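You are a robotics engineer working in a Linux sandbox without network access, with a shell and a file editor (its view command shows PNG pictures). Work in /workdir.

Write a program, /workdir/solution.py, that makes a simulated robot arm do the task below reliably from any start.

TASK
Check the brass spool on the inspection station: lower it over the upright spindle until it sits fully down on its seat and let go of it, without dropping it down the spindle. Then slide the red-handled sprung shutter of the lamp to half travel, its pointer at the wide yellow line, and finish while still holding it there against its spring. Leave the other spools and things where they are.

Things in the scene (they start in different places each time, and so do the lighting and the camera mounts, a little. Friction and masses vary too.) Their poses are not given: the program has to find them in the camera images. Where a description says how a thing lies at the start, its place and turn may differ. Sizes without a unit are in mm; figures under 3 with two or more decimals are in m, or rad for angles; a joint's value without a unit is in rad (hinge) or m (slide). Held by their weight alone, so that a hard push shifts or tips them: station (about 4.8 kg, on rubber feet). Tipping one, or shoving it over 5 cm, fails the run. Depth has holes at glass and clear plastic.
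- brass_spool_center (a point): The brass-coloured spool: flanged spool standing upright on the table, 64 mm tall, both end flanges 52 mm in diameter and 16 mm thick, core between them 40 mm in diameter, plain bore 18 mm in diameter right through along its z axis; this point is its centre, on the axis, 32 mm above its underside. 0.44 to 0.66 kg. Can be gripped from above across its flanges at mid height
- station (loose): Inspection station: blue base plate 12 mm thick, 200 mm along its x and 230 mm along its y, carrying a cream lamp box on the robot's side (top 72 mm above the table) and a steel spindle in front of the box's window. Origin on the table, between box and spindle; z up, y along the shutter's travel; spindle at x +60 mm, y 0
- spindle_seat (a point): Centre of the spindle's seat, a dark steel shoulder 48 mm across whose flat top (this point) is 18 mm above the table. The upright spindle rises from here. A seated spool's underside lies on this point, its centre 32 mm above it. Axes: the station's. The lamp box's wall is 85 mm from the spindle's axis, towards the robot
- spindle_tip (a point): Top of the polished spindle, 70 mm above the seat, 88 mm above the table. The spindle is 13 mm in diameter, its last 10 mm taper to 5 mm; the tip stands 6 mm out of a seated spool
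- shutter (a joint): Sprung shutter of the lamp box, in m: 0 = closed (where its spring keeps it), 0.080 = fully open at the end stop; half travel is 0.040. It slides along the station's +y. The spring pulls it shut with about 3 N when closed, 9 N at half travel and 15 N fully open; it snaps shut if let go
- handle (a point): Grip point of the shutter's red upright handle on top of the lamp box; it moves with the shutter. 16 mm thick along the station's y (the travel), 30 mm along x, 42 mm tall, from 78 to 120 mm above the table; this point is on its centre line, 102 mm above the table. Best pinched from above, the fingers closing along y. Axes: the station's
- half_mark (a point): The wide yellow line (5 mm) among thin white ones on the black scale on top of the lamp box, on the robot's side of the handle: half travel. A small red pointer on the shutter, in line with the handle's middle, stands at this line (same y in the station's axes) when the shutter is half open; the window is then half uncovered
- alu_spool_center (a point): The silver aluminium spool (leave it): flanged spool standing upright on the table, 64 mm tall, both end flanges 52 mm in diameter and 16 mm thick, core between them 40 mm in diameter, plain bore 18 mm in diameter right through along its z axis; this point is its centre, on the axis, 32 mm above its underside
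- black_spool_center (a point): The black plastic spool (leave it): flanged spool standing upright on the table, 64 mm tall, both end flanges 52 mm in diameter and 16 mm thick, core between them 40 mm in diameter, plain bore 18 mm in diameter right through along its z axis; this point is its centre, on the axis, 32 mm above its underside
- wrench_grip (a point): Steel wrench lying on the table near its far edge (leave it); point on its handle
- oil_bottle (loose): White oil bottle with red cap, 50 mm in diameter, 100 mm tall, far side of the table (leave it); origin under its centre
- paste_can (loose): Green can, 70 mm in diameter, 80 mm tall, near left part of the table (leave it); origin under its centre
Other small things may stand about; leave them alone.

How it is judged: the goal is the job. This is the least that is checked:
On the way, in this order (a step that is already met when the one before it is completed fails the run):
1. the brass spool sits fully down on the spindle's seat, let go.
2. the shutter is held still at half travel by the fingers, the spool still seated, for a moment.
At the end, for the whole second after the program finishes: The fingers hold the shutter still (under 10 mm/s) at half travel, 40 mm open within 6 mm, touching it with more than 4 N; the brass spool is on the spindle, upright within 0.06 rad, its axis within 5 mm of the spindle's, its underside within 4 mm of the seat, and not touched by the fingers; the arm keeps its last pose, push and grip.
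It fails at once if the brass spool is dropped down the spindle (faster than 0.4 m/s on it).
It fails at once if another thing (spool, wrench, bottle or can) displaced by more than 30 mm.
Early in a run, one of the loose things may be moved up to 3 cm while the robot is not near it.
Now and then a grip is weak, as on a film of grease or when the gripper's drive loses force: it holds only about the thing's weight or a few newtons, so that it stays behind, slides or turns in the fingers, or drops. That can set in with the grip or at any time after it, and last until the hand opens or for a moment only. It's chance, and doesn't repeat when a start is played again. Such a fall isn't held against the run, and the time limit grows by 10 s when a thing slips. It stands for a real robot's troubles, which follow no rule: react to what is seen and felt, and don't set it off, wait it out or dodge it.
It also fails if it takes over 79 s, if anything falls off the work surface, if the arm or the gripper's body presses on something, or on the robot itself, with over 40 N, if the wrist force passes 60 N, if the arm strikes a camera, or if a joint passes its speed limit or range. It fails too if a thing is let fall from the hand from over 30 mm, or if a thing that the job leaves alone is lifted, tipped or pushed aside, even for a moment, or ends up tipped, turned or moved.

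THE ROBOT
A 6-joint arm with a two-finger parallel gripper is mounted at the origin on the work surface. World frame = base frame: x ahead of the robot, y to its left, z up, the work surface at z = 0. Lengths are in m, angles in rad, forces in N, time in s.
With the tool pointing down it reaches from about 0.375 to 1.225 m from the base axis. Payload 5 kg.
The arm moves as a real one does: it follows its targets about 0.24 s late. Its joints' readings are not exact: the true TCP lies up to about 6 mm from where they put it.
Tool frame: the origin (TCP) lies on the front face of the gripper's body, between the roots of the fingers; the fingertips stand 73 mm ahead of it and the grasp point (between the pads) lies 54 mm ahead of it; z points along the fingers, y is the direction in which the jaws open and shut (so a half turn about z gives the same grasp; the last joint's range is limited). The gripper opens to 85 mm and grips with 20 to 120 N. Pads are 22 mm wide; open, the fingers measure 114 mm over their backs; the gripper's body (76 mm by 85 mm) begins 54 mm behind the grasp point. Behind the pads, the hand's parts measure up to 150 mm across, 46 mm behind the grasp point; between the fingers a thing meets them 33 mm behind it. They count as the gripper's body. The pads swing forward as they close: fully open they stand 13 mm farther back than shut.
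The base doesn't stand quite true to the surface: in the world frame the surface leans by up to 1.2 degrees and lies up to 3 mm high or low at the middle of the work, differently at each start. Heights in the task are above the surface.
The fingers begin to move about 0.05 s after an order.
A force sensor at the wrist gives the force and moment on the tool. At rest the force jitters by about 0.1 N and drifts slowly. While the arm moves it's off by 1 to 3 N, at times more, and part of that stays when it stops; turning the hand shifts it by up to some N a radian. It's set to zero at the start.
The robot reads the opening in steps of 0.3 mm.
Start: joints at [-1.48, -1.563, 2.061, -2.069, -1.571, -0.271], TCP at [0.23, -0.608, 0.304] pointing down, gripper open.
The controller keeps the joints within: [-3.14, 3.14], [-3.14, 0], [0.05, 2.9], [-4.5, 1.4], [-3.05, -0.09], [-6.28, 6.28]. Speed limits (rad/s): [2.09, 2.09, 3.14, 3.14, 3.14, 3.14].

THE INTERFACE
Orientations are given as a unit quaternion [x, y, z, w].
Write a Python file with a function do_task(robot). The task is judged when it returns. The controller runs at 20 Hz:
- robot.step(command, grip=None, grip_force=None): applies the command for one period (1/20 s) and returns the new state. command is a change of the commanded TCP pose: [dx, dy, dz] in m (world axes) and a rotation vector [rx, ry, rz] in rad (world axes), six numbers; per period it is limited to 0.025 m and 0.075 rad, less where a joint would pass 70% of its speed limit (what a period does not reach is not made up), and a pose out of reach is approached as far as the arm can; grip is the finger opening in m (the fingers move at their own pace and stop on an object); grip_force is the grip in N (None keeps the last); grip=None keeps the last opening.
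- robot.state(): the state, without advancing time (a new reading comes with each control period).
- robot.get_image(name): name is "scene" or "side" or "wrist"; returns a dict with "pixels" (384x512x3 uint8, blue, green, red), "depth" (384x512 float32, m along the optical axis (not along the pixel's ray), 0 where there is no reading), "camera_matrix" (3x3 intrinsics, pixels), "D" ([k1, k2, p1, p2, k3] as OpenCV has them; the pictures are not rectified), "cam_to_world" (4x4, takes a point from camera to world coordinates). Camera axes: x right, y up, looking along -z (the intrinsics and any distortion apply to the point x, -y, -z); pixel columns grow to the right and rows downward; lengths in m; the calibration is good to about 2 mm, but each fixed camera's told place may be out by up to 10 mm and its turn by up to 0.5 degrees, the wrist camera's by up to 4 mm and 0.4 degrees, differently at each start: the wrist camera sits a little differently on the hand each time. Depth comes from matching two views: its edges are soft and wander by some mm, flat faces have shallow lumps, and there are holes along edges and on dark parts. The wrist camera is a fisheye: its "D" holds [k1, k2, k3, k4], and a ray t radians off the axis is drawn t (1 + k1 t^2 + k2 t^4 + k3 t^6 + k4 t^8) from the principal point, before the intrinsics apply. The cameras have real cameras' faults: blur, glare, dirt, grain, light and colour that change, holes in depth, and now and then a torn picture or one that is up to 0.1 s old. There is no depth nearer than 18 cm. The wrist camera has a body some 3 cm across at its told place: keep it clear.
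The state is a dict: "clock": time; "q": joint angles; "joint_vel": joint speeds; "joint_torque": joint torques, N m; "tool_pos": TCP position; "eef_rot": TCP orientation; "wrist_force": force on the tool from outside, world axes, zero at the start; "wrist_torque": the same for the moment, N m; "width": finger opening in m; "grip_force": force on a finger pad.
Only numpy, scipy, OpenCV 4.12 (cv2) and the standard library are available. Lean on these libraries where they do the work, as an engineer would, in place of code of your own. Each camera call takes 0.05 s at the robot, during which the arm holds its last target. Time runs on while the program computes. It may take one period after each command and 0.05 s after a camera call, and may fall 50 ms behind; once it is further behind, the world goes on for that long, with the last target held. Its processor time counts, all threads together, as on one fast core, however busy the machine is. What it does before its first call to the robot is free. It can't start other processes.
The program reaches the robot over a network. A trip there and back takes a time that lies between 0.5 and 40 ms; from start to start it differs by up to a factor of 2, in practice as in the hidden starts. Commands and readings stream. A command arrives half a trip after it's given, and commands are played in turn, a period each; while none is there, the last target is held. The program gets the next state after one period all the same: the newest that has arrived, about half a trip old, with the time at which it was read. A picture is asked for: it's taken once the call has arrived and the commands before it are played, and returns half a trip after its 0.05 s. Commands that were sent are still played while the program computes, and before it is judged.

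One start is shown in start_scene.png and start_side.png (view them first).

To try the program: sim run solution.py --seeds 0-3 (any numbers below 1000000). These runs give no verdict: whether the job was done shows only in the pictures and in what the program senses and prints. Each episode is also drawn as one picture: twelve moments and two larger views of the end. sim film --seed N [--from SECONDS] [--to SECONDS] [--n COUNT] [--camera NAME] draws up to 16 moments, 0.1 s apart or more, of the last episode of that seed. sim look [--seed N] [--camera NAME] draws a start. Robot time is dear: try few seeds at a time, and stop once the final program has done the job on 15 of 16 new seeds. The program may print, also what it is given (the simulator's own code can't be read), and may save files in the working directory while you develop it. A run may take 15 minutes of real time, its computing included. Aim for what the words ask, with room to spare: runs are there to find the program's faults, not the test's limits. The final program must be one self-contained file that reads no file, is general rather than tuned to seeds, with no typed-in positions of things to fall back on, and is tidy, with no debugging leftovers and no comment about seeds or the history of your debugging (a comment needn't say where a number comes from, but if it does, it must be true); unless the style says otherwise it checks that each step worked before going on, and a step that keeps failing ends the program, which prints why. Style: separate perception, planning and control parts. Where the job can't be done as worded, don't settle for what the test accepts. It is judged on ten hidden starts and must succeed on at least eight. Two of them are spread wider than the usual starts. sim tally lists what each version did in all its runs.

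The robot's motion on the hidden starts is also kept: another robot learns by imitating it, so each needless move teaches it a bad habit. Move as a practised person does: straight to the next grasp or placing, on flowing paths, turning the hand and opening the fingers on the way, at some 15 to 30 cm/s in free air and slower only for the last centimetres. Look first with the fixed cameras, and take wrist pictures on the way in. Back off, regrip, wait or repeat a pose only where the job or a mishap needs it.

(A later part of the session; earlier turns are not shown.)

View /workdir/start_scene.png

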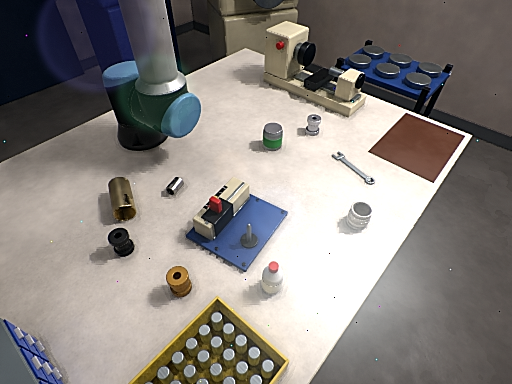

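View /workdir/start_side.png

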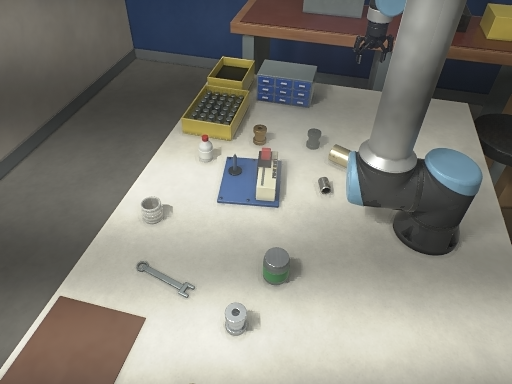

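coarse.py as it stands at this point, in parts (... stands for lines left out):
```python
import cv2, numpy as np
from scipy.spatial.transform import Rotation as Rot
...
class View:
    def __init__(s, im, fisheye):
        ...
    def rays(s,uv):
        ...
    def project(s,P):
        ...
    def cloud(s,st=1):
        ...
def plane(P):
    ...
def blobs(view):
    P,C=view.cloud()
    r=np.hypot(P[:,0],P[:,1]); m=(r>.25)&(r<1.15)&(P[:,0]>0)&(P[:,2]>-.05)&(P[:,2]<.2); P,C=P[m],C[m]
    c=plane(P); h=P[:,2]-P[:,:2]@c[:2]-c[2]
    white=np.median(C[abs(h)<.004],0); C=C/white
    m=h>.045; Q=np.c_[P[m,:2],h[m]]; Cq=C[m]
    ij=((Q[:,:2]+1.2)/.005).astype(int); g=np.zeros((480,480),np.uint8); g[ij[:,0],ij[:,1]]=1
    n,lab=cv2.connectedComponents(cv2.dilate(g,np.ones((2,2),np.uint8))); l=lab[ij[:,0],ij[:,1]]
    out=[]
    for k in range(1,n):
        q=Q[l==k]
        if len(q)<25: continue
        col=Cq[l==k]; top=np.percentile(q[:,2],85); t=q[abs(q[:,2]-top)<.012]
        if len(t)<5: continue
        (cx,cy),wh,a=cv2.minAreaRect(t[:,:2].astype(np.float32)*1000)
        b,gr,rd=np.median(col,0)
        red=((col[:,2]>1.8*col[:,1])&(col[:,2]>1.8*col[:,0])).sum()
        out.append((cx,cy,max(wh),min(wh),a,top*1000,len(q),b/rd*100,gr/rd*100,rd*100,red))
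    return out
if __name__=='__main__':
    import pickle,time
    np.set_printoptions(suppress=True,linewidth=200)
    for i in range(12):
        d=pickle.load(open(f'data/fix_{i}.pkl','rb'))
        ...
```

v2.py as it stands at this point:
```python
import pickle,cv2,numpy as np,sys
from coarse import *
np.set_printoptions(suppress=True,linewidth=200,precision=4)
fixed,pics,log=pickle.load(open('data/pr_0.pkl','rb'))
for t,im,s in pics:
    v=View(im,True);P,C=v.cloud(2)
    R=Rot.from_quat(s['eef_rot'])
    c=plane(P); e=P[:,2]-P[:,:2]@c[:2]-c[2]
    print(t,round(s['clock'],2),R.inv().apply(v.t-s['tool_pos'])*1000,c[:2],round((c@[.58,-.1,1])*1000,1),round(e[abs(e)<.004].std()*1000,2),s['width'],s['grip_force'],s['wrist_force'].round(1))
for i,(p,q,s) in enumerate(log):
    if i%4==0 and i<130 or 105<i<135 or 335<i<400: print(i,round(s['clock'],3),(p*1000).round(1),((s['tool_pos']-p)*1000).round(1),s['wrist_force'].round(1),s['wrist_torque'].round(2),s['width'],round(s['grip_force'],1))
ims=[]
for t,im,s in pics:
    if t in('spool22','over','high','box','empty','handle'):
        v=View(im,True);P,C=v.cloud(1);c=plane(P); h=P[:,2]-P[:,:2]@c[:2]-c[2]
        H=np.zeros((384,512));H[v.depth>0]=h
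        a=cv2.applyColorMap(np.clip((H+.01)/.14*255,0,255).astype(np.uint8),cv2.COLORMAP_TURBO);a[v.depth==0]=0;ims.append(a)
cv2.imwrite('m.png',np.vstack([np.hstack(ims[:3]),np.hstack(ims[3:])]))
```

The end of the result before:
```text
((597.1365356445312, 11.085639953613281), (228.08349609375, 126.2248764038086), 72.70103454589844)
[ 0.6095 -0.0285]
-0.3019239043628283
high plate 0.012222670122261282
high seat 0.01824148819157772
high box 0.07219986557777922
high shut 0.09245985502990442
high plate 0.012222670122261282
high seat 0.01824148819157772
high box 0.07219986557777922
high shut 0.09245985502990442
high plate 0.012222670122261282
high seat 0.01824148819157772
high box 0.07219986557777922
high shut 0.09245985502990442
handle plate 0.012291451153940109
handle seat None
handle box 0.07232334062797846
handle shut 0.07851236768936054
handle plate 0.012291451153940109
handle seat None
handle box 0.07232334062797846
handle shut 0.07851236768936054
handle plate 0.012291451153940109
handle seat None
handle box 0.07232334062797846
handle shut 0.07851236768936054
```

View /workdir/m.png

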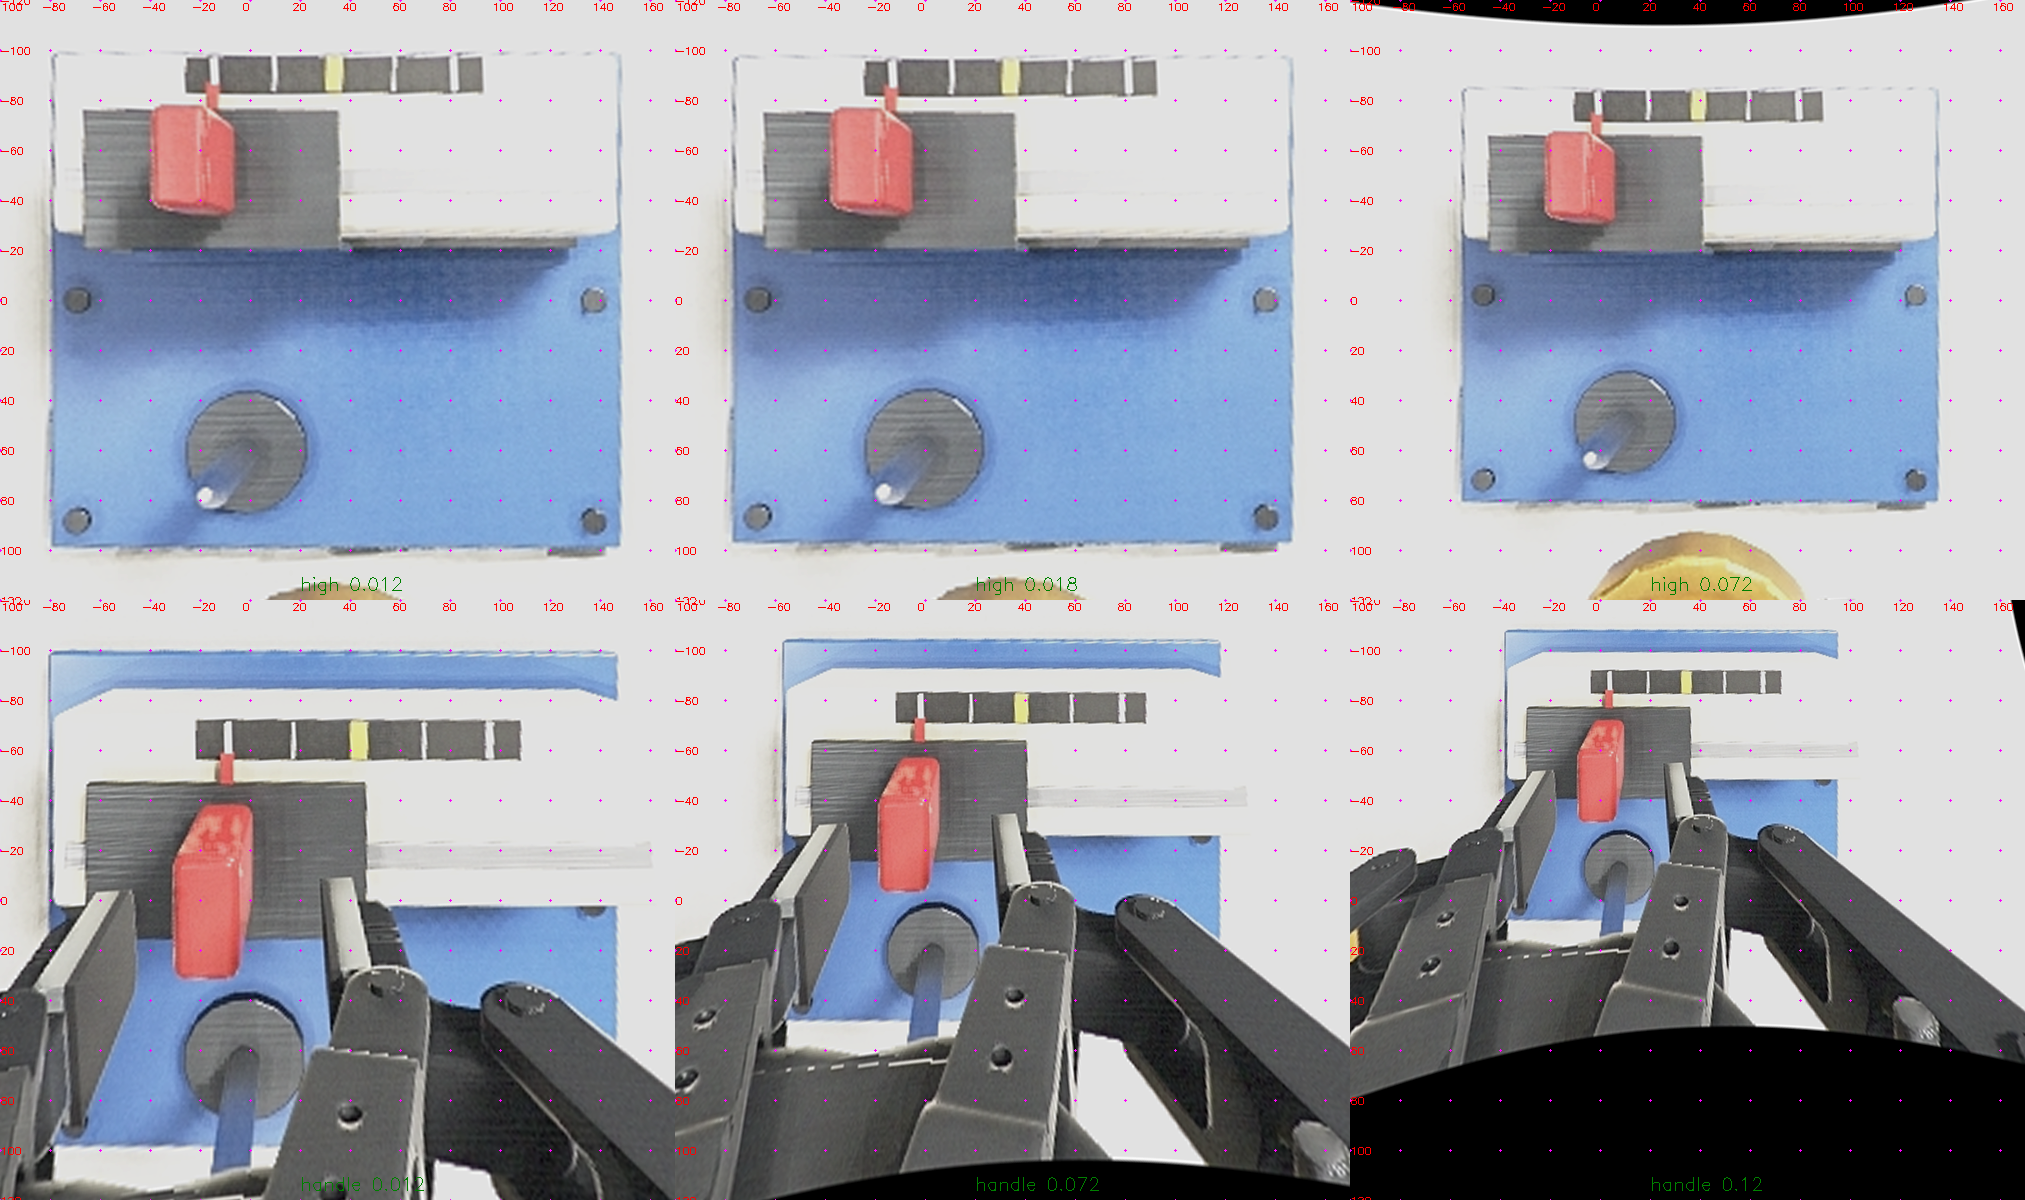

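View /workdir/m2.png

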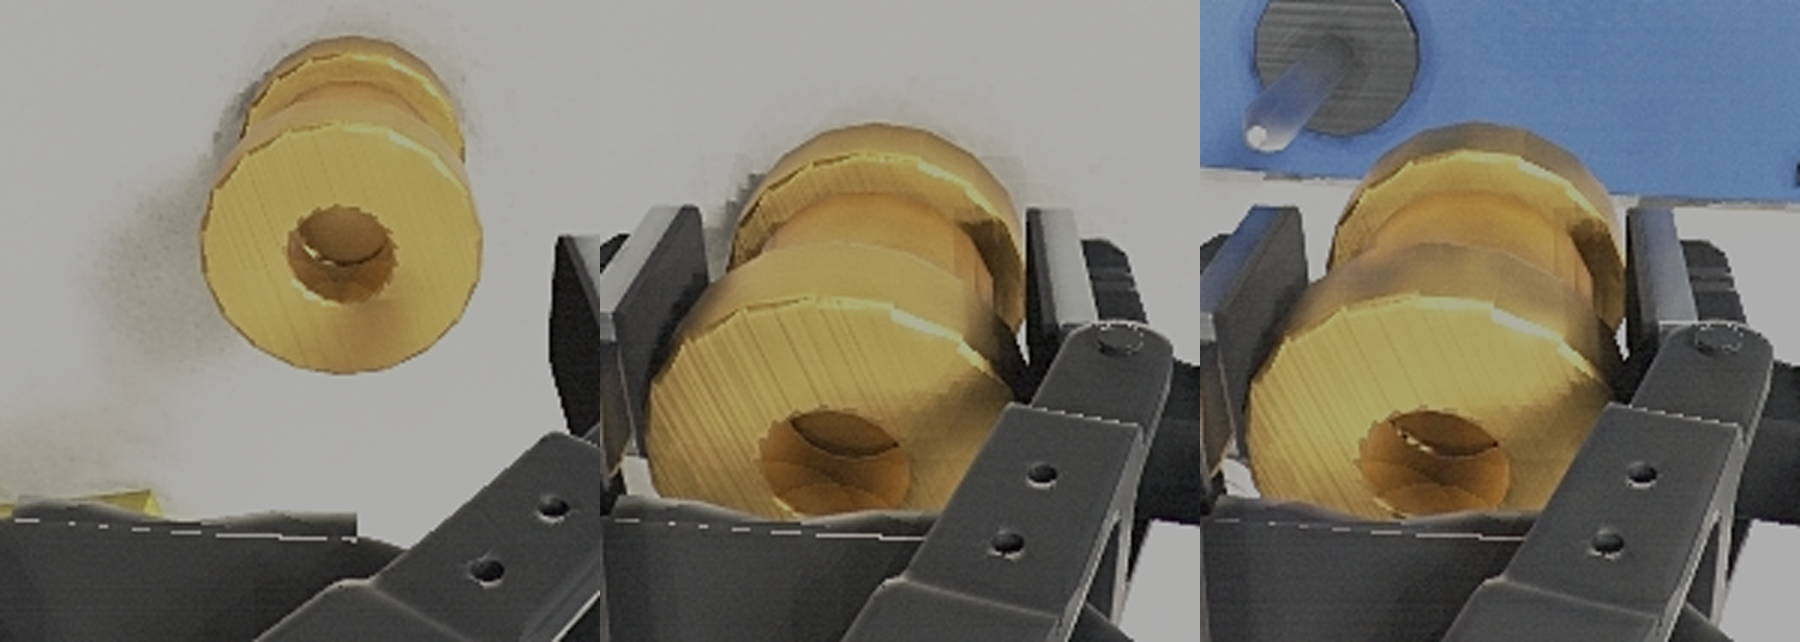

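```bash
cd /workdir; cat > part1.py <<'E'
"""Seat the brass spool on the station's spindle, then hold the shutter half open.

The file has four parts: perception (pictures to poses), planning (poses to hand
poses and paths), control (smooth, guarded motion) and the job, which ties them
together and checks each step. Units are m, rad, N and s. Poses are 4x4 matrices.
"""
from dataclasses import dataclass

import cv2
import numpy as np
from scipy.optimize import least_squares
from scipy.spatial import cKDTree
from scipy.spatial.transform import Rotation

cv2.setNumThreads(1)

# The spool, in its own frame: origin at its centre, z along the bore.
SPOOL_HALF = 0.032
FLANGE_RADIUS = 0.026
FLANGE_THICKNESS = 0.016
CORE_RADIUS = 0.020
BORE_RADIUS = 0.009

# The station, in its own frame. Rectangles are (x min, x max, y min, y max).
PLATE, PLATE_TOP = (-0.100, 0.100, -0.080, 0.149), 0.012
BOX, BOX_TOP = (-0.085, -0.025, -0.055, 0.135), 0.072
SHUTTER, SHUTTER_TOP = (-0.065, -0.019, -0.042, 0.042), 0.078
SCALE = (-0.083, -0.071, -0.010, 0.090)
SEAT, SEAT_RADIUS = np.array([0.060, 0.0, 0.018]), 0.024
SPINDLE_LENGTH = 0.070
HANDLE, HANDLE_THICKNESS = np.array([-0.047, 0.0, 0.102]), 0.016
HALF_TRAVEL = 0.040

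# The hand, in the tool frame.
GRASP_POINT = 0.054
FINGERTIP = 0.073
SPOOL_DEPTH = 0.067     # to a held spool's centre: leaves room for the spindle's tip
FULLY_OPEN = 0.085

PERIOD = 0.05


class StepFailed(Exception):
    """A step went wrong; it may be tried again."""


class JobFailed(Exception):
    """The job cannot be finished."""


def pose(position=(0.0, 0.0, 0.0), rotation=np.eye(3)):
    matrix = np.eye(4)
    matrix[:3, :3], matrix[:3, 3] = rotation, position
    return matrix


def apply(frame, points):
    return np.asarray(points) @ frame[:3, :3].T + frame[:3, 3]


def shifted(frame, offset):
    """The frame moved by an offset in world axes."""
    return pose(offset) @ frame


def unit(vector):
    return vector / np.linalg.norm(vector)


def axes(z, x_hint):
    """Rotation matrix with the given z axis and its x axis nearest to the hint."""
    z = unit(z)
    y = unit(np.cross(z, x_hint))
    return np.column_stack([np.cross(y, z), y, z])


def heading(yaw):
    return np.array([np.cos(yaw), np.sin(yaw), 0.0])


def yaw_of(frame):
    return np.arctan2(frame[1, 0], frame[0, 0])


def distance(a, b):
    return np.linalg.norm(a[:3, 3] - b[:3, 3])


# ----------------------------------------------------------------------------
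# Perception
# ----------------------------------------------------------------------------

class View:
    """One picture with its camera. `frame` has x right, y down and z ahead."""

    _ray_tables = {}

    def __init__(self, name, image):
        self.name, self.fisheye = name, name == "wrist"
        self.pixels, self.depth = image["pixels"], image["depth"]
        self.matrix = np.asarray(image["camera_matrix"], float)
        self.distortion = np.asarray(image["D"], float)
        self.frame = np.asarray(image["cam_to_world"], float) @ np.diag([1.0, -1, -1, 1])
        self.stride = 2 if self.fisheye else 1
        self._gradient = None

    def rays(self):
        """Ray, at unit depth, of every `stride`-th pixel."""
        key = (self.matrix.tobytes(), self.distortion.tobytes())
        if key not in self._ray_tables:
            rows, cols = self.depth.shape
            v, u = np.mgrid[0:rows:self.stride, 0:cols:self.stride]
            lens = cv2.fisheye if self.fisheye else cv2
            xy = lens.undistortPoints(np.dstack([u, v]).reshape(-1, 1, 2).astype(float),
                                      self.matrix, self.distortion)
            self._ray_tables[key] = np.dstack([xy.reshape(*u.shape, 2), np.ones(u.shape)])
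        return self._ray_tables[key]

    def cloud(self):
        """World points and their colours, without the smear along depth edges."""
        kernel = np.ones((3, 3), np.uint8)
        nearest = cv2.erode(np.where(self.depth > 0, self.depth, np.inf), kernel)
        good = (self.depth > 0) & (cv2.dilate(self.depth, kernel) - nearest < 0.025 * self.depth)
        every = np.s_[::self.stride, ::self.stride]
        good = good[every]
        points = self.rays()[good] * self.depth[every][good, None]
        return apply(self.frame, points), self.pixels[every][good].astype(np.float32)

    def project(self, points):
        """Pixels of world points (wrist camera)."""
        local = (points - self.frame[:3, 3]) @ self.frame[:3, :3]
        flat = (local[..., :2] / local[..., 2:]).reshape(-1, 1, 2)
        pixels = cv2.fisheye.distortPoints(flat, self.matrix, self.distortion)
        return pixels.reshape(*points.shape[:-1], 2).astype(np.float32)

    def gradient(self):
        """Colour gradients along columns and rows, relative to the local brightness."""
        if self._gradient is None:
            image = cv2.GaussianBlur(self.pixels.astype(np.float32), (5, 5), 0.9)
            image = cv2.log(image + 0.25 * image[::8, ::8].mean() + 1.0)
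            self._gradient = [cv2.Sobel(image, cv2.CV_32F, dx, 1 - dx, scale=0.125)
                              for dx in (1, 0)]
        return self._gradient


@dataclass
class Surface:
    """The work surface: z = slope . (x, y) + level."""
    slope: np.ndarray
    level: float

    @property
    def normal(self):
        return unit(np.r_[-self.slope, 1.0])

    def height(self, points):
        return points[..., 2] - points[..., :2] @ self.slope - self.level

    def frame(self, xy, yaw=0.0):
        return pose(np.r_[xy, xy @ self.slope + self.level], axes(self.normal, heading(yaw)))


def fit_surface(points, slope):
    """The lowest well-filled level near z = 0, starting from a guess of its slope."""
    points = points[np.abs(points[:, 2]) < 0.045]
    points = points[::max(1, len(points) // 4000)]
    if len(points) < 200:
        raise StepFailed("the work surface is not in view")
    levels = points[:, 2] - points[:, :2] @ slope
    error = levels - np.percentile(levels, 15)
    design = np.c_[points[:, :2], np.ones(len(points))]
    for band in (0.005, 0.005, 0.004, 0.004, 0.003, 0.003):
        inside = np.abs(error) < band
        fit = np.linalg.lstsq(design[inside], points[inside, 2], rcond=None)[0]
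        error = points[:, 2] - design @ fit
    return Surface(fit[:2], fit[2])


class Scan:
    """A view's points within the arm's reach, sorted by height and colour."""

    def __init__(self, view, slope=np.zeros(2)):
        points, colours = view.cloud()
        reach = np.hypot(points[:, 0], points[:, 1])
        keep = (reach > 0.27) & (reach < 1.2) & (points[:, 0] > 0) & (np.abs(points[:, 2]) < 0.19)
        self.view, self.points, colours = view, points[keep], colours[keep]
        self.surface = fit_surface(self.points, slope)
        self.heights = self.surface.height(self.points)
        self.xy = self.points[:, :2] - np.outer(self.heights, self.surface.normal[:2])
        white = np.median(colours[np.abs(self.heights) < 0.004][::10], axis=0) + 1.0
        blue, green, red = (colours / white).T
        self.brass = ((red > 0.15) & (blue < 0.7 * red) & (blue < 0.85 * green)
                      & (green > 0.5 * red) & (green < 1.15 * red))

    def around(self, xy, radius):
        offset = self.xy - xy
        return np.hypot(offset[:, 0], offset[:, 1]) < radius


class Grid:
    """A square top-down map; rows run along x, columns along y."""

    def __init__(self, centre, half_size, cell):
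        self.centre, self.cell, self.middle = np.asarray(centre), cell, round(half_size / cell)
        self.size = 2 * self.middle + 1

    def draw(self, xy):
        index = np.rint((xy - self.centre) / self.cell).astype(int) + self.middle
        index = index[((index >= 0) & (index < self.size)).all(axis=1)]
        image = np.zeros((self.size, self.size), np.float32)
        image[index[:, 0], index[:, 1]] = 1.0
        return image

    def cells(self):
        return self.centre + (np.dstack(np.indices((self.size,) * 2)) - self.middle) * self.cell

    def peak(self, image):
        index = np.unravel_index(np.argmax(image), image.shape)
        return self.centre + (np.array(index) - self.middle) * self.cell, image[index]


WORK_AREA = ((0.6, 0.0), 0.66)      # centre and half size of the maps of the whole table


def spool_likeness(scan, grid):
    """Map that is near 1 on spool-sized brass things and low on larger ones."""
    radius = np.linalg.norm(Grid((0, 0), 0.056, grid.cell).cells(), axis=2)
    disc, ring = radius < FLANGE_RADIUS, (radius > 0.042) & (radius < 0.056)
    kernel = disc / disc.sum() - 4.0 * ring / ring.sum()
    brass = grid.draw(scan.xy[scan.brass & (scan.heights > 0.035)])
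    brass = cv2.morphologyEx(brass, cv2.MORPH_CLOSE, np.ones((3, 3), np.uint8))
    return cv2.filter2D(brass, -1, kernel.astype(np.float32))


def spot_spool(scans):
    """Rough place (x, y, height of its top) of the brass spool, from the fixed cameras."""
    grid = Grid(*WORK_AREA, 0.005)
    slack = np.ones((5, 5), np.uint8)
    maps = [cv2.dilate(spool_likeness(scan, grid), slack) for scan in scans]
    xy, score = grid.peak(sum(maps))
    if score < 0.35:
        raise StepFailed("the fixed cameras do not show the brass spool")
    places = []
    for scan in scans:
        mine = scan.brass & (scan.heights > 0.035) & scan.around(xy, 0.05)
        if mine.sum() >= 15:
            top = np.percentile(scan.heights[mine], 85)
            places.append(np.r_[scan.xy[mine & (scan.heights > top - 0.008)].mean(axis=0), top])
    if not places:
        raise StepFailed("too little of the brass spool is in view")
    return np.mean(places, axis=0)


def within(points, rectangle, margin=0.0):
    x0, x1, y0, y1 = rectangle
    x, y = points[..., 0], points[..., 1]
    return (x > x0 - margin) & (x < x1 + margin) & (y > y0 - margin) & (y < y1 + margin)


def match_station(scan, centre, half_range, yaws, cell):
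    """The station pose whose levels (table, plate, box) best match the scan's."""
    patch = Grid((0, 0), 0.2, cell)
    grid = Grid(centre, half_range + 0.2, cell)
    heights = scan.heights
    table, plate, box = (grid.draw(scan.xy[level]) for level in (
        heights < 0.005, np.abs(heights - 0.014) < 0.006, np.abs(heights - 0.076) < 0.010))
    seen = np.dstack([table, plate, box])
    best, cells = (-np.inf, None, None), patch.cells()
    for yaw in yaws:
        local = cells @ Rotation.from_euler("z", yaw).as_matrix()[:2, :2]
        votes = np.zeros((patch.size, patch.size, 3), np.float32)
        votes[within(local, PLATE, 0.02)] = (0.3, -1, -0.3)
        votes[within(local, PLATE)] = (-1, 1, -1)
        votes[within(local, BOX)] = (-1, -1, 1)
        scores = cv2.matchTemplate(seen, votes, cv2.TM_CCORR)
        xy, score = Grid(centre, (len(scores) // 2) * cell, cell).peak(scores)
        best = max(best, (score, xy, yaw), key=lambda entry: entry[0])
    score, xy, yaw = best
    if score * cell ** 2 < 0.008:
        raise StepFailed("the station is not in view")
    return scan.surface.frame(xy, yaw), score


def spot_station(scans):
    """Rough pose of the station, from the fixed cameras. Its box faces the robot."""
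    first, _ = match_station(scans[0], *WORK_AREA, np.radians(np.arange(-84, 85, 14)), 0.014)
    yaws = yaw_of(first) + np.radians(np.arange(-9, 10, 3))
    frames = [match_station(scan, first[:2, 3], 0.04, yaws, 0.006)[0] for scan in scans]
    mean = np.mean(frames, axis=0)
    return pose(mean[:3, 3], axes(mean[:3, 2], mean[:3, 0]))


def arc(centre, radius, count, half_angle=np.pi):
    """Edge model, as (point, tangent) pairs, of a level arc about the +x direction."""
    angle = half_angle * ((2 * np.arange(count) + 1) / count - 1)
    outward = np.c_[np.cos(angle), np.sin(angle), np.zeros(count)]
    return np.stack([centre + radius * outward, np.cross([0, 0, 1.0], outward)], axis=1)


def outline(rectangle, z, spacing):
    """Edge model of a level rectangle."""
    x0, x1, y0, y1 = rectangle
    corners = np.array([[x0, y0, z], [x1, y0, z], [x1, y1, z], [x0, y1, z]])
    edges = []
    for a, b in zip(corners, np.roll(corners, -1, axis=0)):
        count = max(2, round(np.linalg.norm(b - a) / spacing))
        edges += [(a + (b - a) * (i + 0.5) / count, unit(b - a)) for i in range(count)]
    return np.array(edges)


STATION_EDGES = np.concatenate([arc(SEAT, SEAT_RADIUS, 40), outline(PLATE, PLATE_TOP, 0.014),
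                                outline(SHUTTER, SHUTTER_TOP, 0.014),
                                outline(SCALE, BOX_TOP, 0.014)])
SEAT_EDGES = arc(SEAT, SEAT_RADIUS, 72)
# The rims that show from above and from +x. The flanges are faceted, hence a little less radius.
RIM = FLANGE_RADIUS - 0.0003
SPOOL_EDGES = np.concatenate([arc((0, 0, SPOOL_HALF), BORE_RADIUS, 24),
                              arc((0, 0, SPOOL_HALF), RIM, 32, 1.9),
                              arc((0, 0, FLANGE_THICKNESS - SPOOL_HALF), RIM, 12, 1.1),
                              arc((0, 0, -SPOOL_HALF), RIM, 28, 1.1)])


def steps(half_range, step):
    return np.arange(-round(half_range / step), round(half_range / step) + 1) * step


def variations(x=0.0, y=0.0, z=0.0, pitch=0.0, yaw=0.0, pivot=(0.0, 0.0, 0.0)):
    """Every combination of the given small shifts and turns, as poses."""
    table = np.stack(np.meshgrid(x, y, z, pitch, yaw), axis=-1).reshape(-1, 5)
    frames = np.tile(np.eye(4), (len(table), 1, 1))
    frames[:, :3, :3] = Rotation.from_euler("yz", table[:, 3:]).as_matrix()
    frames[:, :3, 3] = table[:, :3] + pivot - frames[:, :3, :3] @ np.asarray(pivot)
    return frames


def match_edges(view, edges, frame, changes, last_row=np.inf):
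    """The variation of `frame` that best lays the edge model on the picture's edges.

    Returns it with a score from 0 to 1. Rows past `last_row` are hidden by the hand.
    """
    rows, cols = view.depth.shape
    pixels = view.project(apply(frame, edges[:, 0]))
    shown = ((pixels > 3) & (pixels < (cols - 4, min(rows - 4, last_row)))).all(axis=1)
    if shown.sum() < 12:
        return frame, 0.0
    edges = edges[shown]
    along = view.project(apply(frame, edges[:, 0] + 1e-3 * edges[:, 1])) - pixels[shown]
    along /= np.linalg.norm(along, axis=1, keepdims=True)
    frames = frame @ changes
    points = edges[:, 0] @ frames[:, :3, :3].transpose(0, 2, 1) + frames[:, None, :3, 3]
    where = view.project(points)
    du, dv = (cv2.remap(image, where, None, cv2.INTER_LINEAR) for image in view.gradient())
    across = du * along[:, 1:] - dv * along[:, :1]
    strength = np.sqrt(np.einsum("ijk,ijk->ij", across, across))
    scores = (strength / (strength + 0.08)).mean(axis=1)
    return frames[np.argmax(scores)], scores.max()


def measure_station(scan, guess):
    """Pose of the station from a wrist scan taken over it, centred on the seat's rim."""
    view = scan.view
    yaws = yaw_of(guess) + np.radians(steps(9, 3))
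    frame, _ = match_station(scan, guess[:2, 3], 0.05, yaws, 0.005)
    last_row = view.matrix[1, 2] + 10
    for shift, turn in ((steps(0.0056, 0.0014), steps(0.036, 0.012)),
                        (steps(0.001, 0.0005), steps(0.012, 0.003))):
        frame, _ = match_edges(view, STATION_EDGES, frame,
                               variations(shift, shift, yaw=turn, pivot=SEAT / 2), last_row)
    shift = steps(0.0015, 0.0003)
    frame, score = match_edges(view, SEAT_EDGES, frame, variations(shift, shift), last_row)
    if score < 0.2:
        raise StepFailed("the spindle's seat is not clear in the wrist picture")
    return frame


def spool_gap(local):
    """Signed distance from the spool's surface of points given in its frame."""
    radius, z = np.hypot(local[:, 0], local[:, 1]), np.abs(local[:, 2])
    flange = np.maximum(radius - FLANGE_RADIUS,
                        np.abs(z - SPOOL_HALF + FLANGE_THICKNESS / 2) - FLANGE_THICKNESS / 2)
    core = np.maximum(radius - CORE_RADIUS, z - SPOOL_HALF)
    return np.maximum(np.minimum(flange, core), BORE_RADIUS - radius)


def spool_misfit(frame, points):
    return spool_gap((points - frame[:3, 3]) @ frame[:3, :3])


def share_on_spool(frame, points):
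    return np.mean(np.abs(spool_misfit(frame, points)) < 0.0022)


def fit_fallen_spool(points, up):
    """Pose of a spool that lies on its side or leans."""
    points = points[::max(1, len(points) // 250)]
    centre = np.r_[points[:, :2].mean(axis=0), np.percentile(points[:, 2], 95) - FLANGE_RADIUS]

    def frame_of(p):
        return pose(p[:3], axes(heading(p[3]) * np.cos(p[4]) + up * np.sin(p[4]), up))

    fits = [least_squares(lambda p: spool_misfit(frame_of(p), points), np.r_[centre, yaw, 0.0],
                          loss="soft_l1", f_scale=0.001, x_scale=[1, 1, 1, 30, 30], max_nfev=15)
            for yaw in np.radians([0, 45, 90, 135])]
    return frame_of(min(fits, key=lambda fit: fit.cost).x)


def measure_spool(scan, near):
    """Pose of the brass spool from a wrist scan taken over its rough place."""
    grid = Grid(near, 0.12, 0.004)
    likeness = spool_likeness(scan, grid)
    likeness[np.linalg.norm(grid.cells() - near, axis=2) > 0.065] = 0.0
    xy, score = grid.peak(likeness)
    mine = scan.brass & (scan.heights > 0.02) & scan.around(xy, 0.048)
    if score < 0.2 or mine.sum() < 60:
        raise StepFailed("the brass spool is not in the wrist picture")
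    points, up = scan.points[mine], scan.surface.normal
    face = mine & (np.abs(scan.heights - np.percentile(scan.heights[mine], 75)) < 0.003)
    top = np.median(scan.heights[face])
    centre = np.array(cv2.minEnclosingCircle(scan.xy[face].astype(np.float32))[0])
    centre = apply(scan.surface.frame(centre), (0, 0, top - SPOOL_HALF))
    frame = pose(centre, axes(up, scan.view.frame[:3, 3] - centre))
    for shift in (steps(0.006, 0.001), steps(0.0009, 0.0003)):
        frame, _ = match_edges(scan.view, SPOOL_EDGES, frame, variations(shift, shift))
    if top > 0.058 and share_on_spool(frame, points) > 0.75:
        return frame
    frame = fit_fallen_spool(points, up)
    if share_on_spool(frame, points) < 0.7:
        raise StepFailed("the brass thing under the hand does not have the spool's shape")
    return frame


def measure_grasp(view, expected):
    """Pose of the spool between the fingers, which may have pushed it along the surface."""
    frame = expected
    for shift in (steps(0.008, 0.0008), steps(0.0008, 0.0002)):
        frame, score = match_edges(view, SPOOL_EDGES, frame, variations(shift, shift))
    return frame, score


def measure_slip(view, expected):
    """Pose of the held spool, which may have slid down or swung about the pinch."""
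    pinch = (0.0, 0.0, SPOOL_HALF - FLANGE_THICKNESS / 2)
    frame, score = match_edges(view, SPOOL_EDGES, expected, variations(
        z=np.arange(-0.034, 0.0041, 0.001), pitch=steps(0.12, 0.02), pivot=pinch))
    return frame, score


def measure_pointer(view, station):
    """How far the shutter's red pointer stands past the yellow line, along the station's y."""
    ys = np.arange(-0.015, 0.095, 0.00025)

    def stripe(xs, z, tint, width):
        x, y = np.meshgrid(xs, ys, indexing="ij")
        where = view.project(apply(station, np.dstack([x, y, np.full_like(x, z)])))
        colour = cv2.remap(view.pixels, where, None, cv2.INTER_LINEAR).mean(axis=0)
        colour /= np.percentile(colour, 90, axis=0) + 1.0
        profile = cv2.blur(tint(*colour.T)[None], (round(width / 0.00025) | 1, 1))[0]
        profile -= np.median(profile)
        if profile.max() < 0.1:
            raise StepFailed("the pointer or the yellow line is not clear in the wrist picture")
        peak = (np.abs(ys - ys[np.argmax(profile)]) < width) & (profile > 0.5 * profile.max())
        return np.average(ys[peak], weights=profile[peak])

    line = stripe(steps(0.002, 0.001) - 0.079, BOX_TOP, lambda b, g, r: np.minimum(r, g) - b, 0.005)
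    pointer = stripe(steps(0.001, 0.001) - 0.069, SHUTTER_TOP, lambda b, g, r: r - g, 0.004)
    return pointer - line

E
cat > t1.py <<'E'
import pickle,time
from part1 import *
np.set_printoptions(suppress=True,linewidth=200,precision=1)
T=time.process_time
tops=[]
for i in range(12):
    d=pickle.load(open(f'data/fix_{i}.pkl','rb'))
    t0=T();sc=[Scan(View(c,d[c])) for c in('scene','side')];t1=T();sp=spot_spool(sc);t2=T();st=spot_station(sc);t3=T()
    g=Grid(*WORK_AREA,.005);ms=[cv2.dilate(spool_likeness(s,g),np.ones((5,5),np.uint8)) for s in sc];m=sum(ms);k=np.unravel_index(m.argmax(),m.shape);a=[x[k] for x in ms];m[np.linalg.norm(g.cells()-sp[:2],axis=2)<.06]=0
    print(i,sp*1000,np.round(a,2).tolist().__repr__()[:40],round(float(m.max()),2),g.peak(m)[0]*1000,st[:3,3]*1000,round(np.degrees(yaw_of(st)),1),np.array([t1-t0,t2-t1,t3-t2])*1000)
    if i==0: sp0,st0,sl=sp,st,sc[0].surface.slope
    g=Grid((.55,0),.55,.003);tops.append((np.dstack([g.draw(s.xy[s.heights>.025]) for s in sc]+[g.draw(np.vstack([s.xy[s.brass&(s.heights>.025)] for s in sc]))])*255).astype(np.uint8)[::-1,::-1])
cv2.imwrite('m.png',np.vstack([np.hstack(tops[i:i+4]) for i in(0,4,8)]))
fixed,pics,log=pickle.load(open('data/pr_0.pkl','rb'))
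for t,im,s in pics:
    v=View('wrist',im);t0=T();sc=Scan(v,sl);t1=T()
    try:
        if 'spool' in t: f=measure_spool(sc,sp0[:2]);sp=f if t=='spool22' else sp
        elif t=='grip':
            f,q=measure_grasp(v,pose(sp[:3,3],axes(sp[:3,2],Rotation.from_quat(s['eef_rot']).as_matrix()[:,0])));print(q);held=np.linalg.inv(v.frame)@f
        else:
            g,q=measure_slip(v,v.frame@held);print('   slip',(np.linalg.inv(v.frame@held)@g)[:3,3]*1000,q,(T()-t1)*1000)
            f=measure_station(sc,st0); 
            if t in('handle','high'):print('ptr',measure_pointer(v,f))
        print(t,f[:3,3]*1000,round(np.degrees(yaw_of(f)),2),f[:3,2]*1000,np.array([t1-t0,T()-t1])*1000)
    except StepFailed as e: print(t,e)
E
OMP_NUM_THREADS=1 python3 t1.py
```

View /workdir/m.png

```text
0 [ 595.3 -204.6   65.2] [0.7200000286102295, 0.7300000190734863] 0.38 [ 270. -270.] [544.   -8.    3.4] -17.0 [79.1 12.4 57.9]
1 [ 532.9 -410.3   64.9] [0.8500000238418579, 0.5799999833106995] 0.52 [475. 650.] [561.  -51.   -4.9] 15.5 [45.5 12.9 60.3]
2 [ 575.1 -297.4   63.6] [0.8399999737739563, 0.7300000190734863] 0.5 [595.  30.] [645.  -31.   -3.5] -14.0 [41.9 12.6 58.4]
3 [510.1 342.7  63.4] [0.6100000143051147, 0.8899999856948853] 0.36 [ 540. -120.] [592.  -98.   -0.1] 3.0 [36.1 12.1 57.6]
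4 [ 549.3 -303.5   63.8] [0.8799999952316284, 0.8700000047683716] 0.85 [ 265. -255.] [597.  -64.    0.9] -14.0 [36.2 12.3 58. ]
5 [ 541.6 -224.6   63.7] [0.8199999928474426, 0.75] 0.33 [ 890. -350.] [510.   87.   -0.2] -7.5 [34.1 12.2 56.6]
6 [ 618.6 -214.4   65.5] [0.8899999856948853, 0.7200000286102295] 0.7 [370. 650.] [653.   81.    6.6] -4.5 [35.1 12.6 57. ]
7 [402.9 357.1  64.3] [0.6399999856948853, 0.8199999928474426] 0.46 [ 240. -245.] [659.  -31.    3.7] -11.0 [36.3 12.  57.2]
8 [ 579.4 -274.4   64.6] [0.8299999833106995, 0.75] 0.36 [ 275. -260.] [563.  109.   -1.8] 11.0 [36.  12.1 57.1]
9 [ 378.3 -377.4   63.2] [0.800000011920929, 0.7300000190734863] 0.76 [475. 650.] [569.   14.   -7.2] 9.5 [35.3 12.6 56.9]
10 [ 515.8 -374.3   62.7] [0.8700000047683716, 0.6700000166893005] 0.61 [215. 650.] [583.   11.   -0.1] -11.0 [35.4 12.  56.9]
11 [405.3 414.1  63. ] [0.550000011920929, 0.9100000262260437] 0.33 [ 220. -255.] [640.  -73.   -0.6] -15.5 [37.6 12.3 58.7]
tospool the brass spool is not in the wrist picture
tospool the brass spool is not in the wrist picture
tospool the brass spool is not in the wrist picture
tospool the brass spool is not in the wrist picture
tospool the brass spool is not in the wrist picture
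tospool [ 602.2 -212.4   35.8] 161.81 [ -9.1 -11.3 999.9] [5.6 5.8]
spool22 [ 611.7 -199.2   35.9] 158.56 [ -8.5 -11.2 999.9] [5.7 5.9]
spool16 [ 622.1 -210.9   47.8] -145.82 [892.6 448.2  49. ] [ 5.6 40.8]
spool098 the brass spool is not in the wrist picture
0.3513545
grip [ 613.2 -208.7   35.8] 165.53 [ -8.5 -11.2 999.9] [2.3 6. ]
   slip [-2.4  0.   0.1] 0.36509287 5.966871999999679
lift [553.8 -13.    5.7] -16.81 [ -8.4 -11.4 999.9] [ 5.5 27.8]
   slip [-2.9  0.  -0.8] 0.3643237 5.758612000000163
carry [553.8 -13.    5.7] -16.99 [ -8.2 -11.5 999.9] [ 5.4 28.2]
   slip [-2.4 -0.   0.1] 0.36343667 5.374441999999924
carry [553.9 -12.6   5.7] -17.33 [ -8.2 -11.7 999.9] [ 5.3 27. ]
   slip [-2.4  0.   0.1] 0.364688 5.163291999999764
carry [554.5 -11.8   5.7] -18.02 [ -8.3 -11.9 999.9] [ 5.2 28.6]
   slip [-2.9 -0.  -0.8] 0.3635218 5.7388519999999055
carry [553.2 -14.5   5.6] -17.5 [ -7.6 -12.6 999.9] [ 5.4 27.9]
   slip [-2.9  0.  -1.8] 0.37838736 5.310842000000093
carry [552.8 -13.5   5.6] -17.67 [ -6.9 -13.  999.9] [ 5.3 27.5]
   slip [-2.9 -0.  -1.8] 0.37945795 5.690173000000076
carry [551.9 -12.1   5.5] -17.67 [ -6.4 -13.5 999.9] [ 5.3 27.6]
   slip [-2.9  0.  -1.8] 0.37543026 5.122651999999839
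carry [551.  -10.3   5.4] -17.5 [ -6.1 -13.7 999.9] [ 5.2 26.6]
   slip [-2.9 -0.  -1.8] 0.3707696 5.836391999999968
over [550.6 -10.5   5.4] -17.5 [ -6.  -13.9 999.9] [ 5.2 26.9]
   slip [-2.4  0.   0.1] 0.3470128 6.549783000000087
ptr -0.03937055701224398
high [552.7 -12.4   5.7] -17.33 [ -5.9 -13.7 999.9] [ 5.9 31.4]
   slip [-2.9 -0.  -0.8] 0.3537866 6.603011999999797
box the spindle's seat is not clear in the wrist picture
   slip [-1.9  0.   0.1] 0.14167918 5.6060520000000835
empty [550.6 -10.7   5.4] -16.98 [ -5.8 -13.9 999.9] [ 5.9 28.8]
   slip [  2.9   0.  -27.8] 0.35049382 6.188113000000328
handle the spindle's seat is not clear in the wrist picture
```

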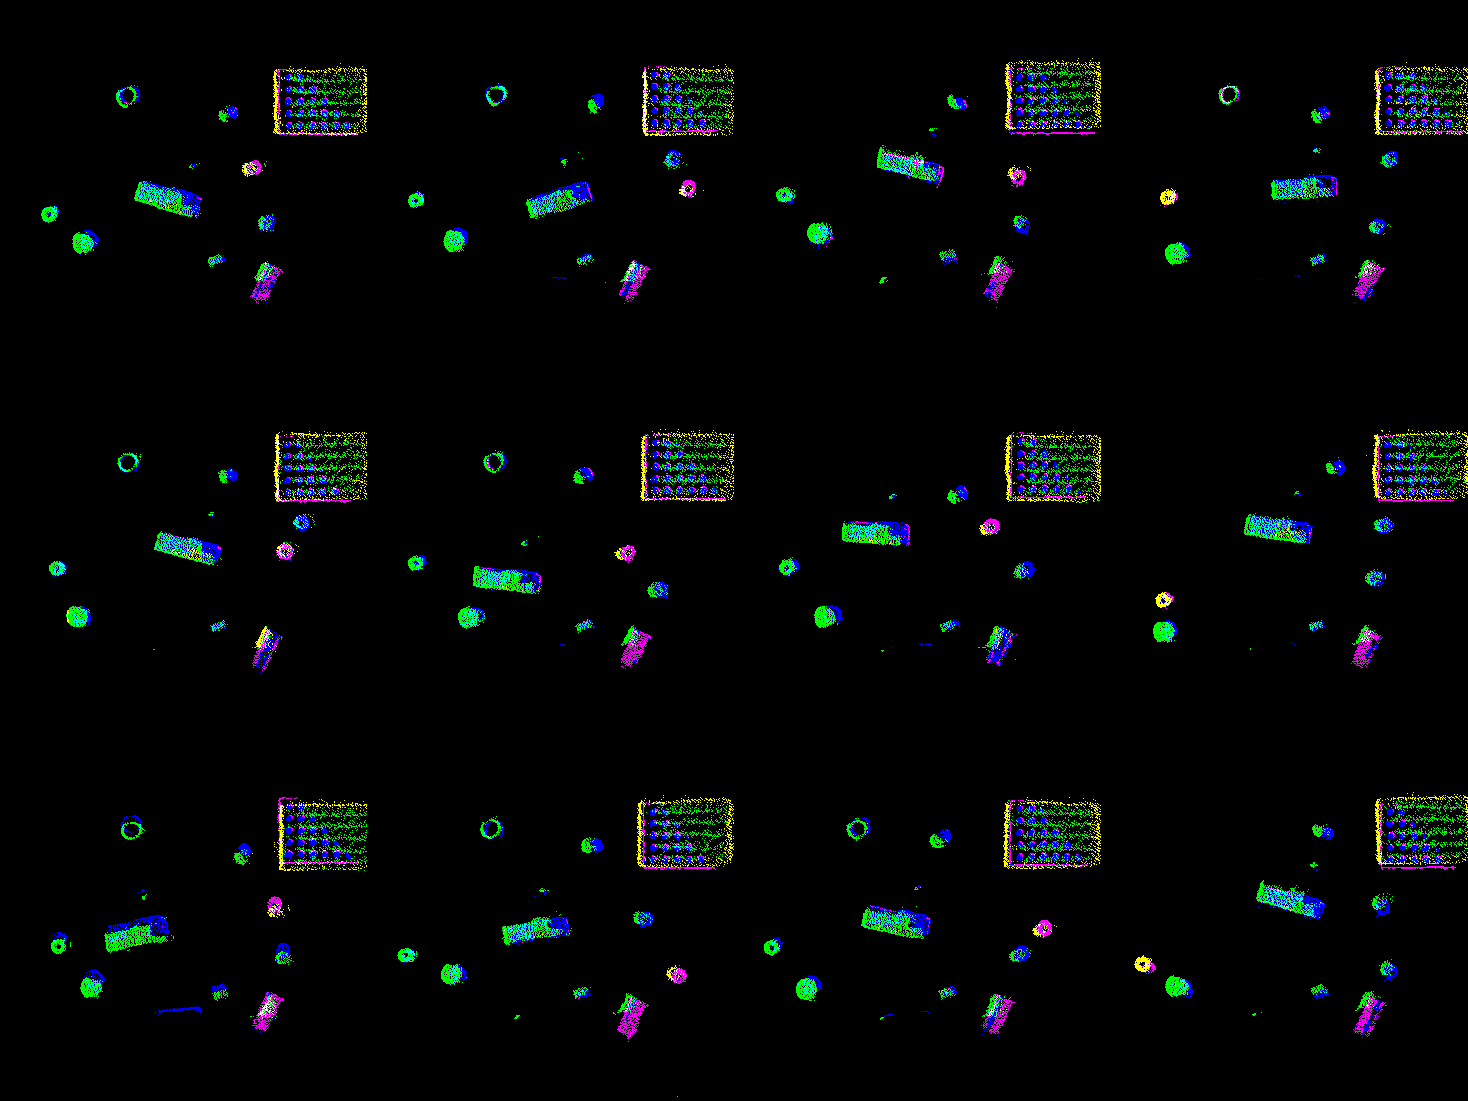

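```bash
cd /workdir; cat > ov.py <<'E'
from part1 import *
def overlay(v,items,box=(0,384,0,512),k=3,txt=''):
    r0,r1,c0,c1=box
    a=v.pixels[r0:r1,c0:c1]; a=cv2.convertScaleAbs(a,alpha=min(3,230/np.percentile(a,98)))
    a=cv2.resize(a,None,fx=k,fy=k,interpolation=cv2.INTER_CUBIC)
    for e,f,col in items:
        for u,w in v.project(apply(f,e[:,0])): cv2.circle(a,(int(((u-c0+.5)*k-.5)*8),int(((w-r0+.5)*k-.5)*8)),11,col,-1,cv2.LINE_AA,3)
    cv2.putText(a,txt,(5,20),0,.6,(0,255,0),2)
    return a
def tile(ims,n):
    ims=list(ims)
    while len(ims)%n: ims.append(ims[0]*0)
    return np.vstack([np.hstack(ims[i:i+n]) for i in range(0,len(ims),n)])
E
cat > t2.py <<'E'
import pickle
from ov import *
np.set_printoptions(suppress=True,linewidth=200,precision=1)
fixed,pics,log=pickle.load(open('data/pr_0.pkl','rb'))
D={t:(View('wrist',im),s) for t,im,s in pics}
sl=np.array([0,.015]);sp=measure_spool(Scan(D['spool22'][0],sl),np.array([.6,-.2]));ims=[]
for t in['spool22','spool16','spool098','grip']:
    v,s=D[t];f,q=measure_grasp(v,pose(sp[:3,3],axes(sp[:3,2],Rotation.from_quat(s['eef_rot']).as_matrix()[:,0])));print(t,f[:3,3]*1000,q)
    ims.append(overlay(v,[(SPOOL_EDGES,f,(255,0,0))],(160,384,150,320),3,t))
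st=pose((.55,-.01,0),axes(np.array([0,0,1.]),heading(-.3)))
for t,b in[('over',(0,224,90,260)),('high',(0,224,110,280)),('empty',(0,224,90,260)),('lift',(0,224,342,512))]:
    v,s=D[t];f=measure_station(Scan(v,sl),st);print(t,apply(f,SEAT)*1000,v.frame[:3,3]*1000)
    ims.append(overlay(v,[(STATION_EDGES,f,(0,0,255))],b,3,t))
cv2.imwrite('m.png',tile(ims,4))
E
python3 t2.py
```

View /workdir/m.png

```text
spool22 [ 611.8 -199.5   35.9] 0.57931596
spool16 [ 611.6 -199.6   35.9] 0.5709763
spool098 [ 611.2 -199.5   35.9] 0.5305193
grip [ 613.2 -208.7   35.8] 0.3513545
over [607.8 -28.8  23.5] [557.9  53.2 288.1]
high [609.8 -30.5  23.8] [558.   53.3 387.6]
empty [608.  -28.4  23.5] [558.2  53.  308.5]
lift [611.2 -30.8  24. ] [ 535.4 -173.4  307.1]
```

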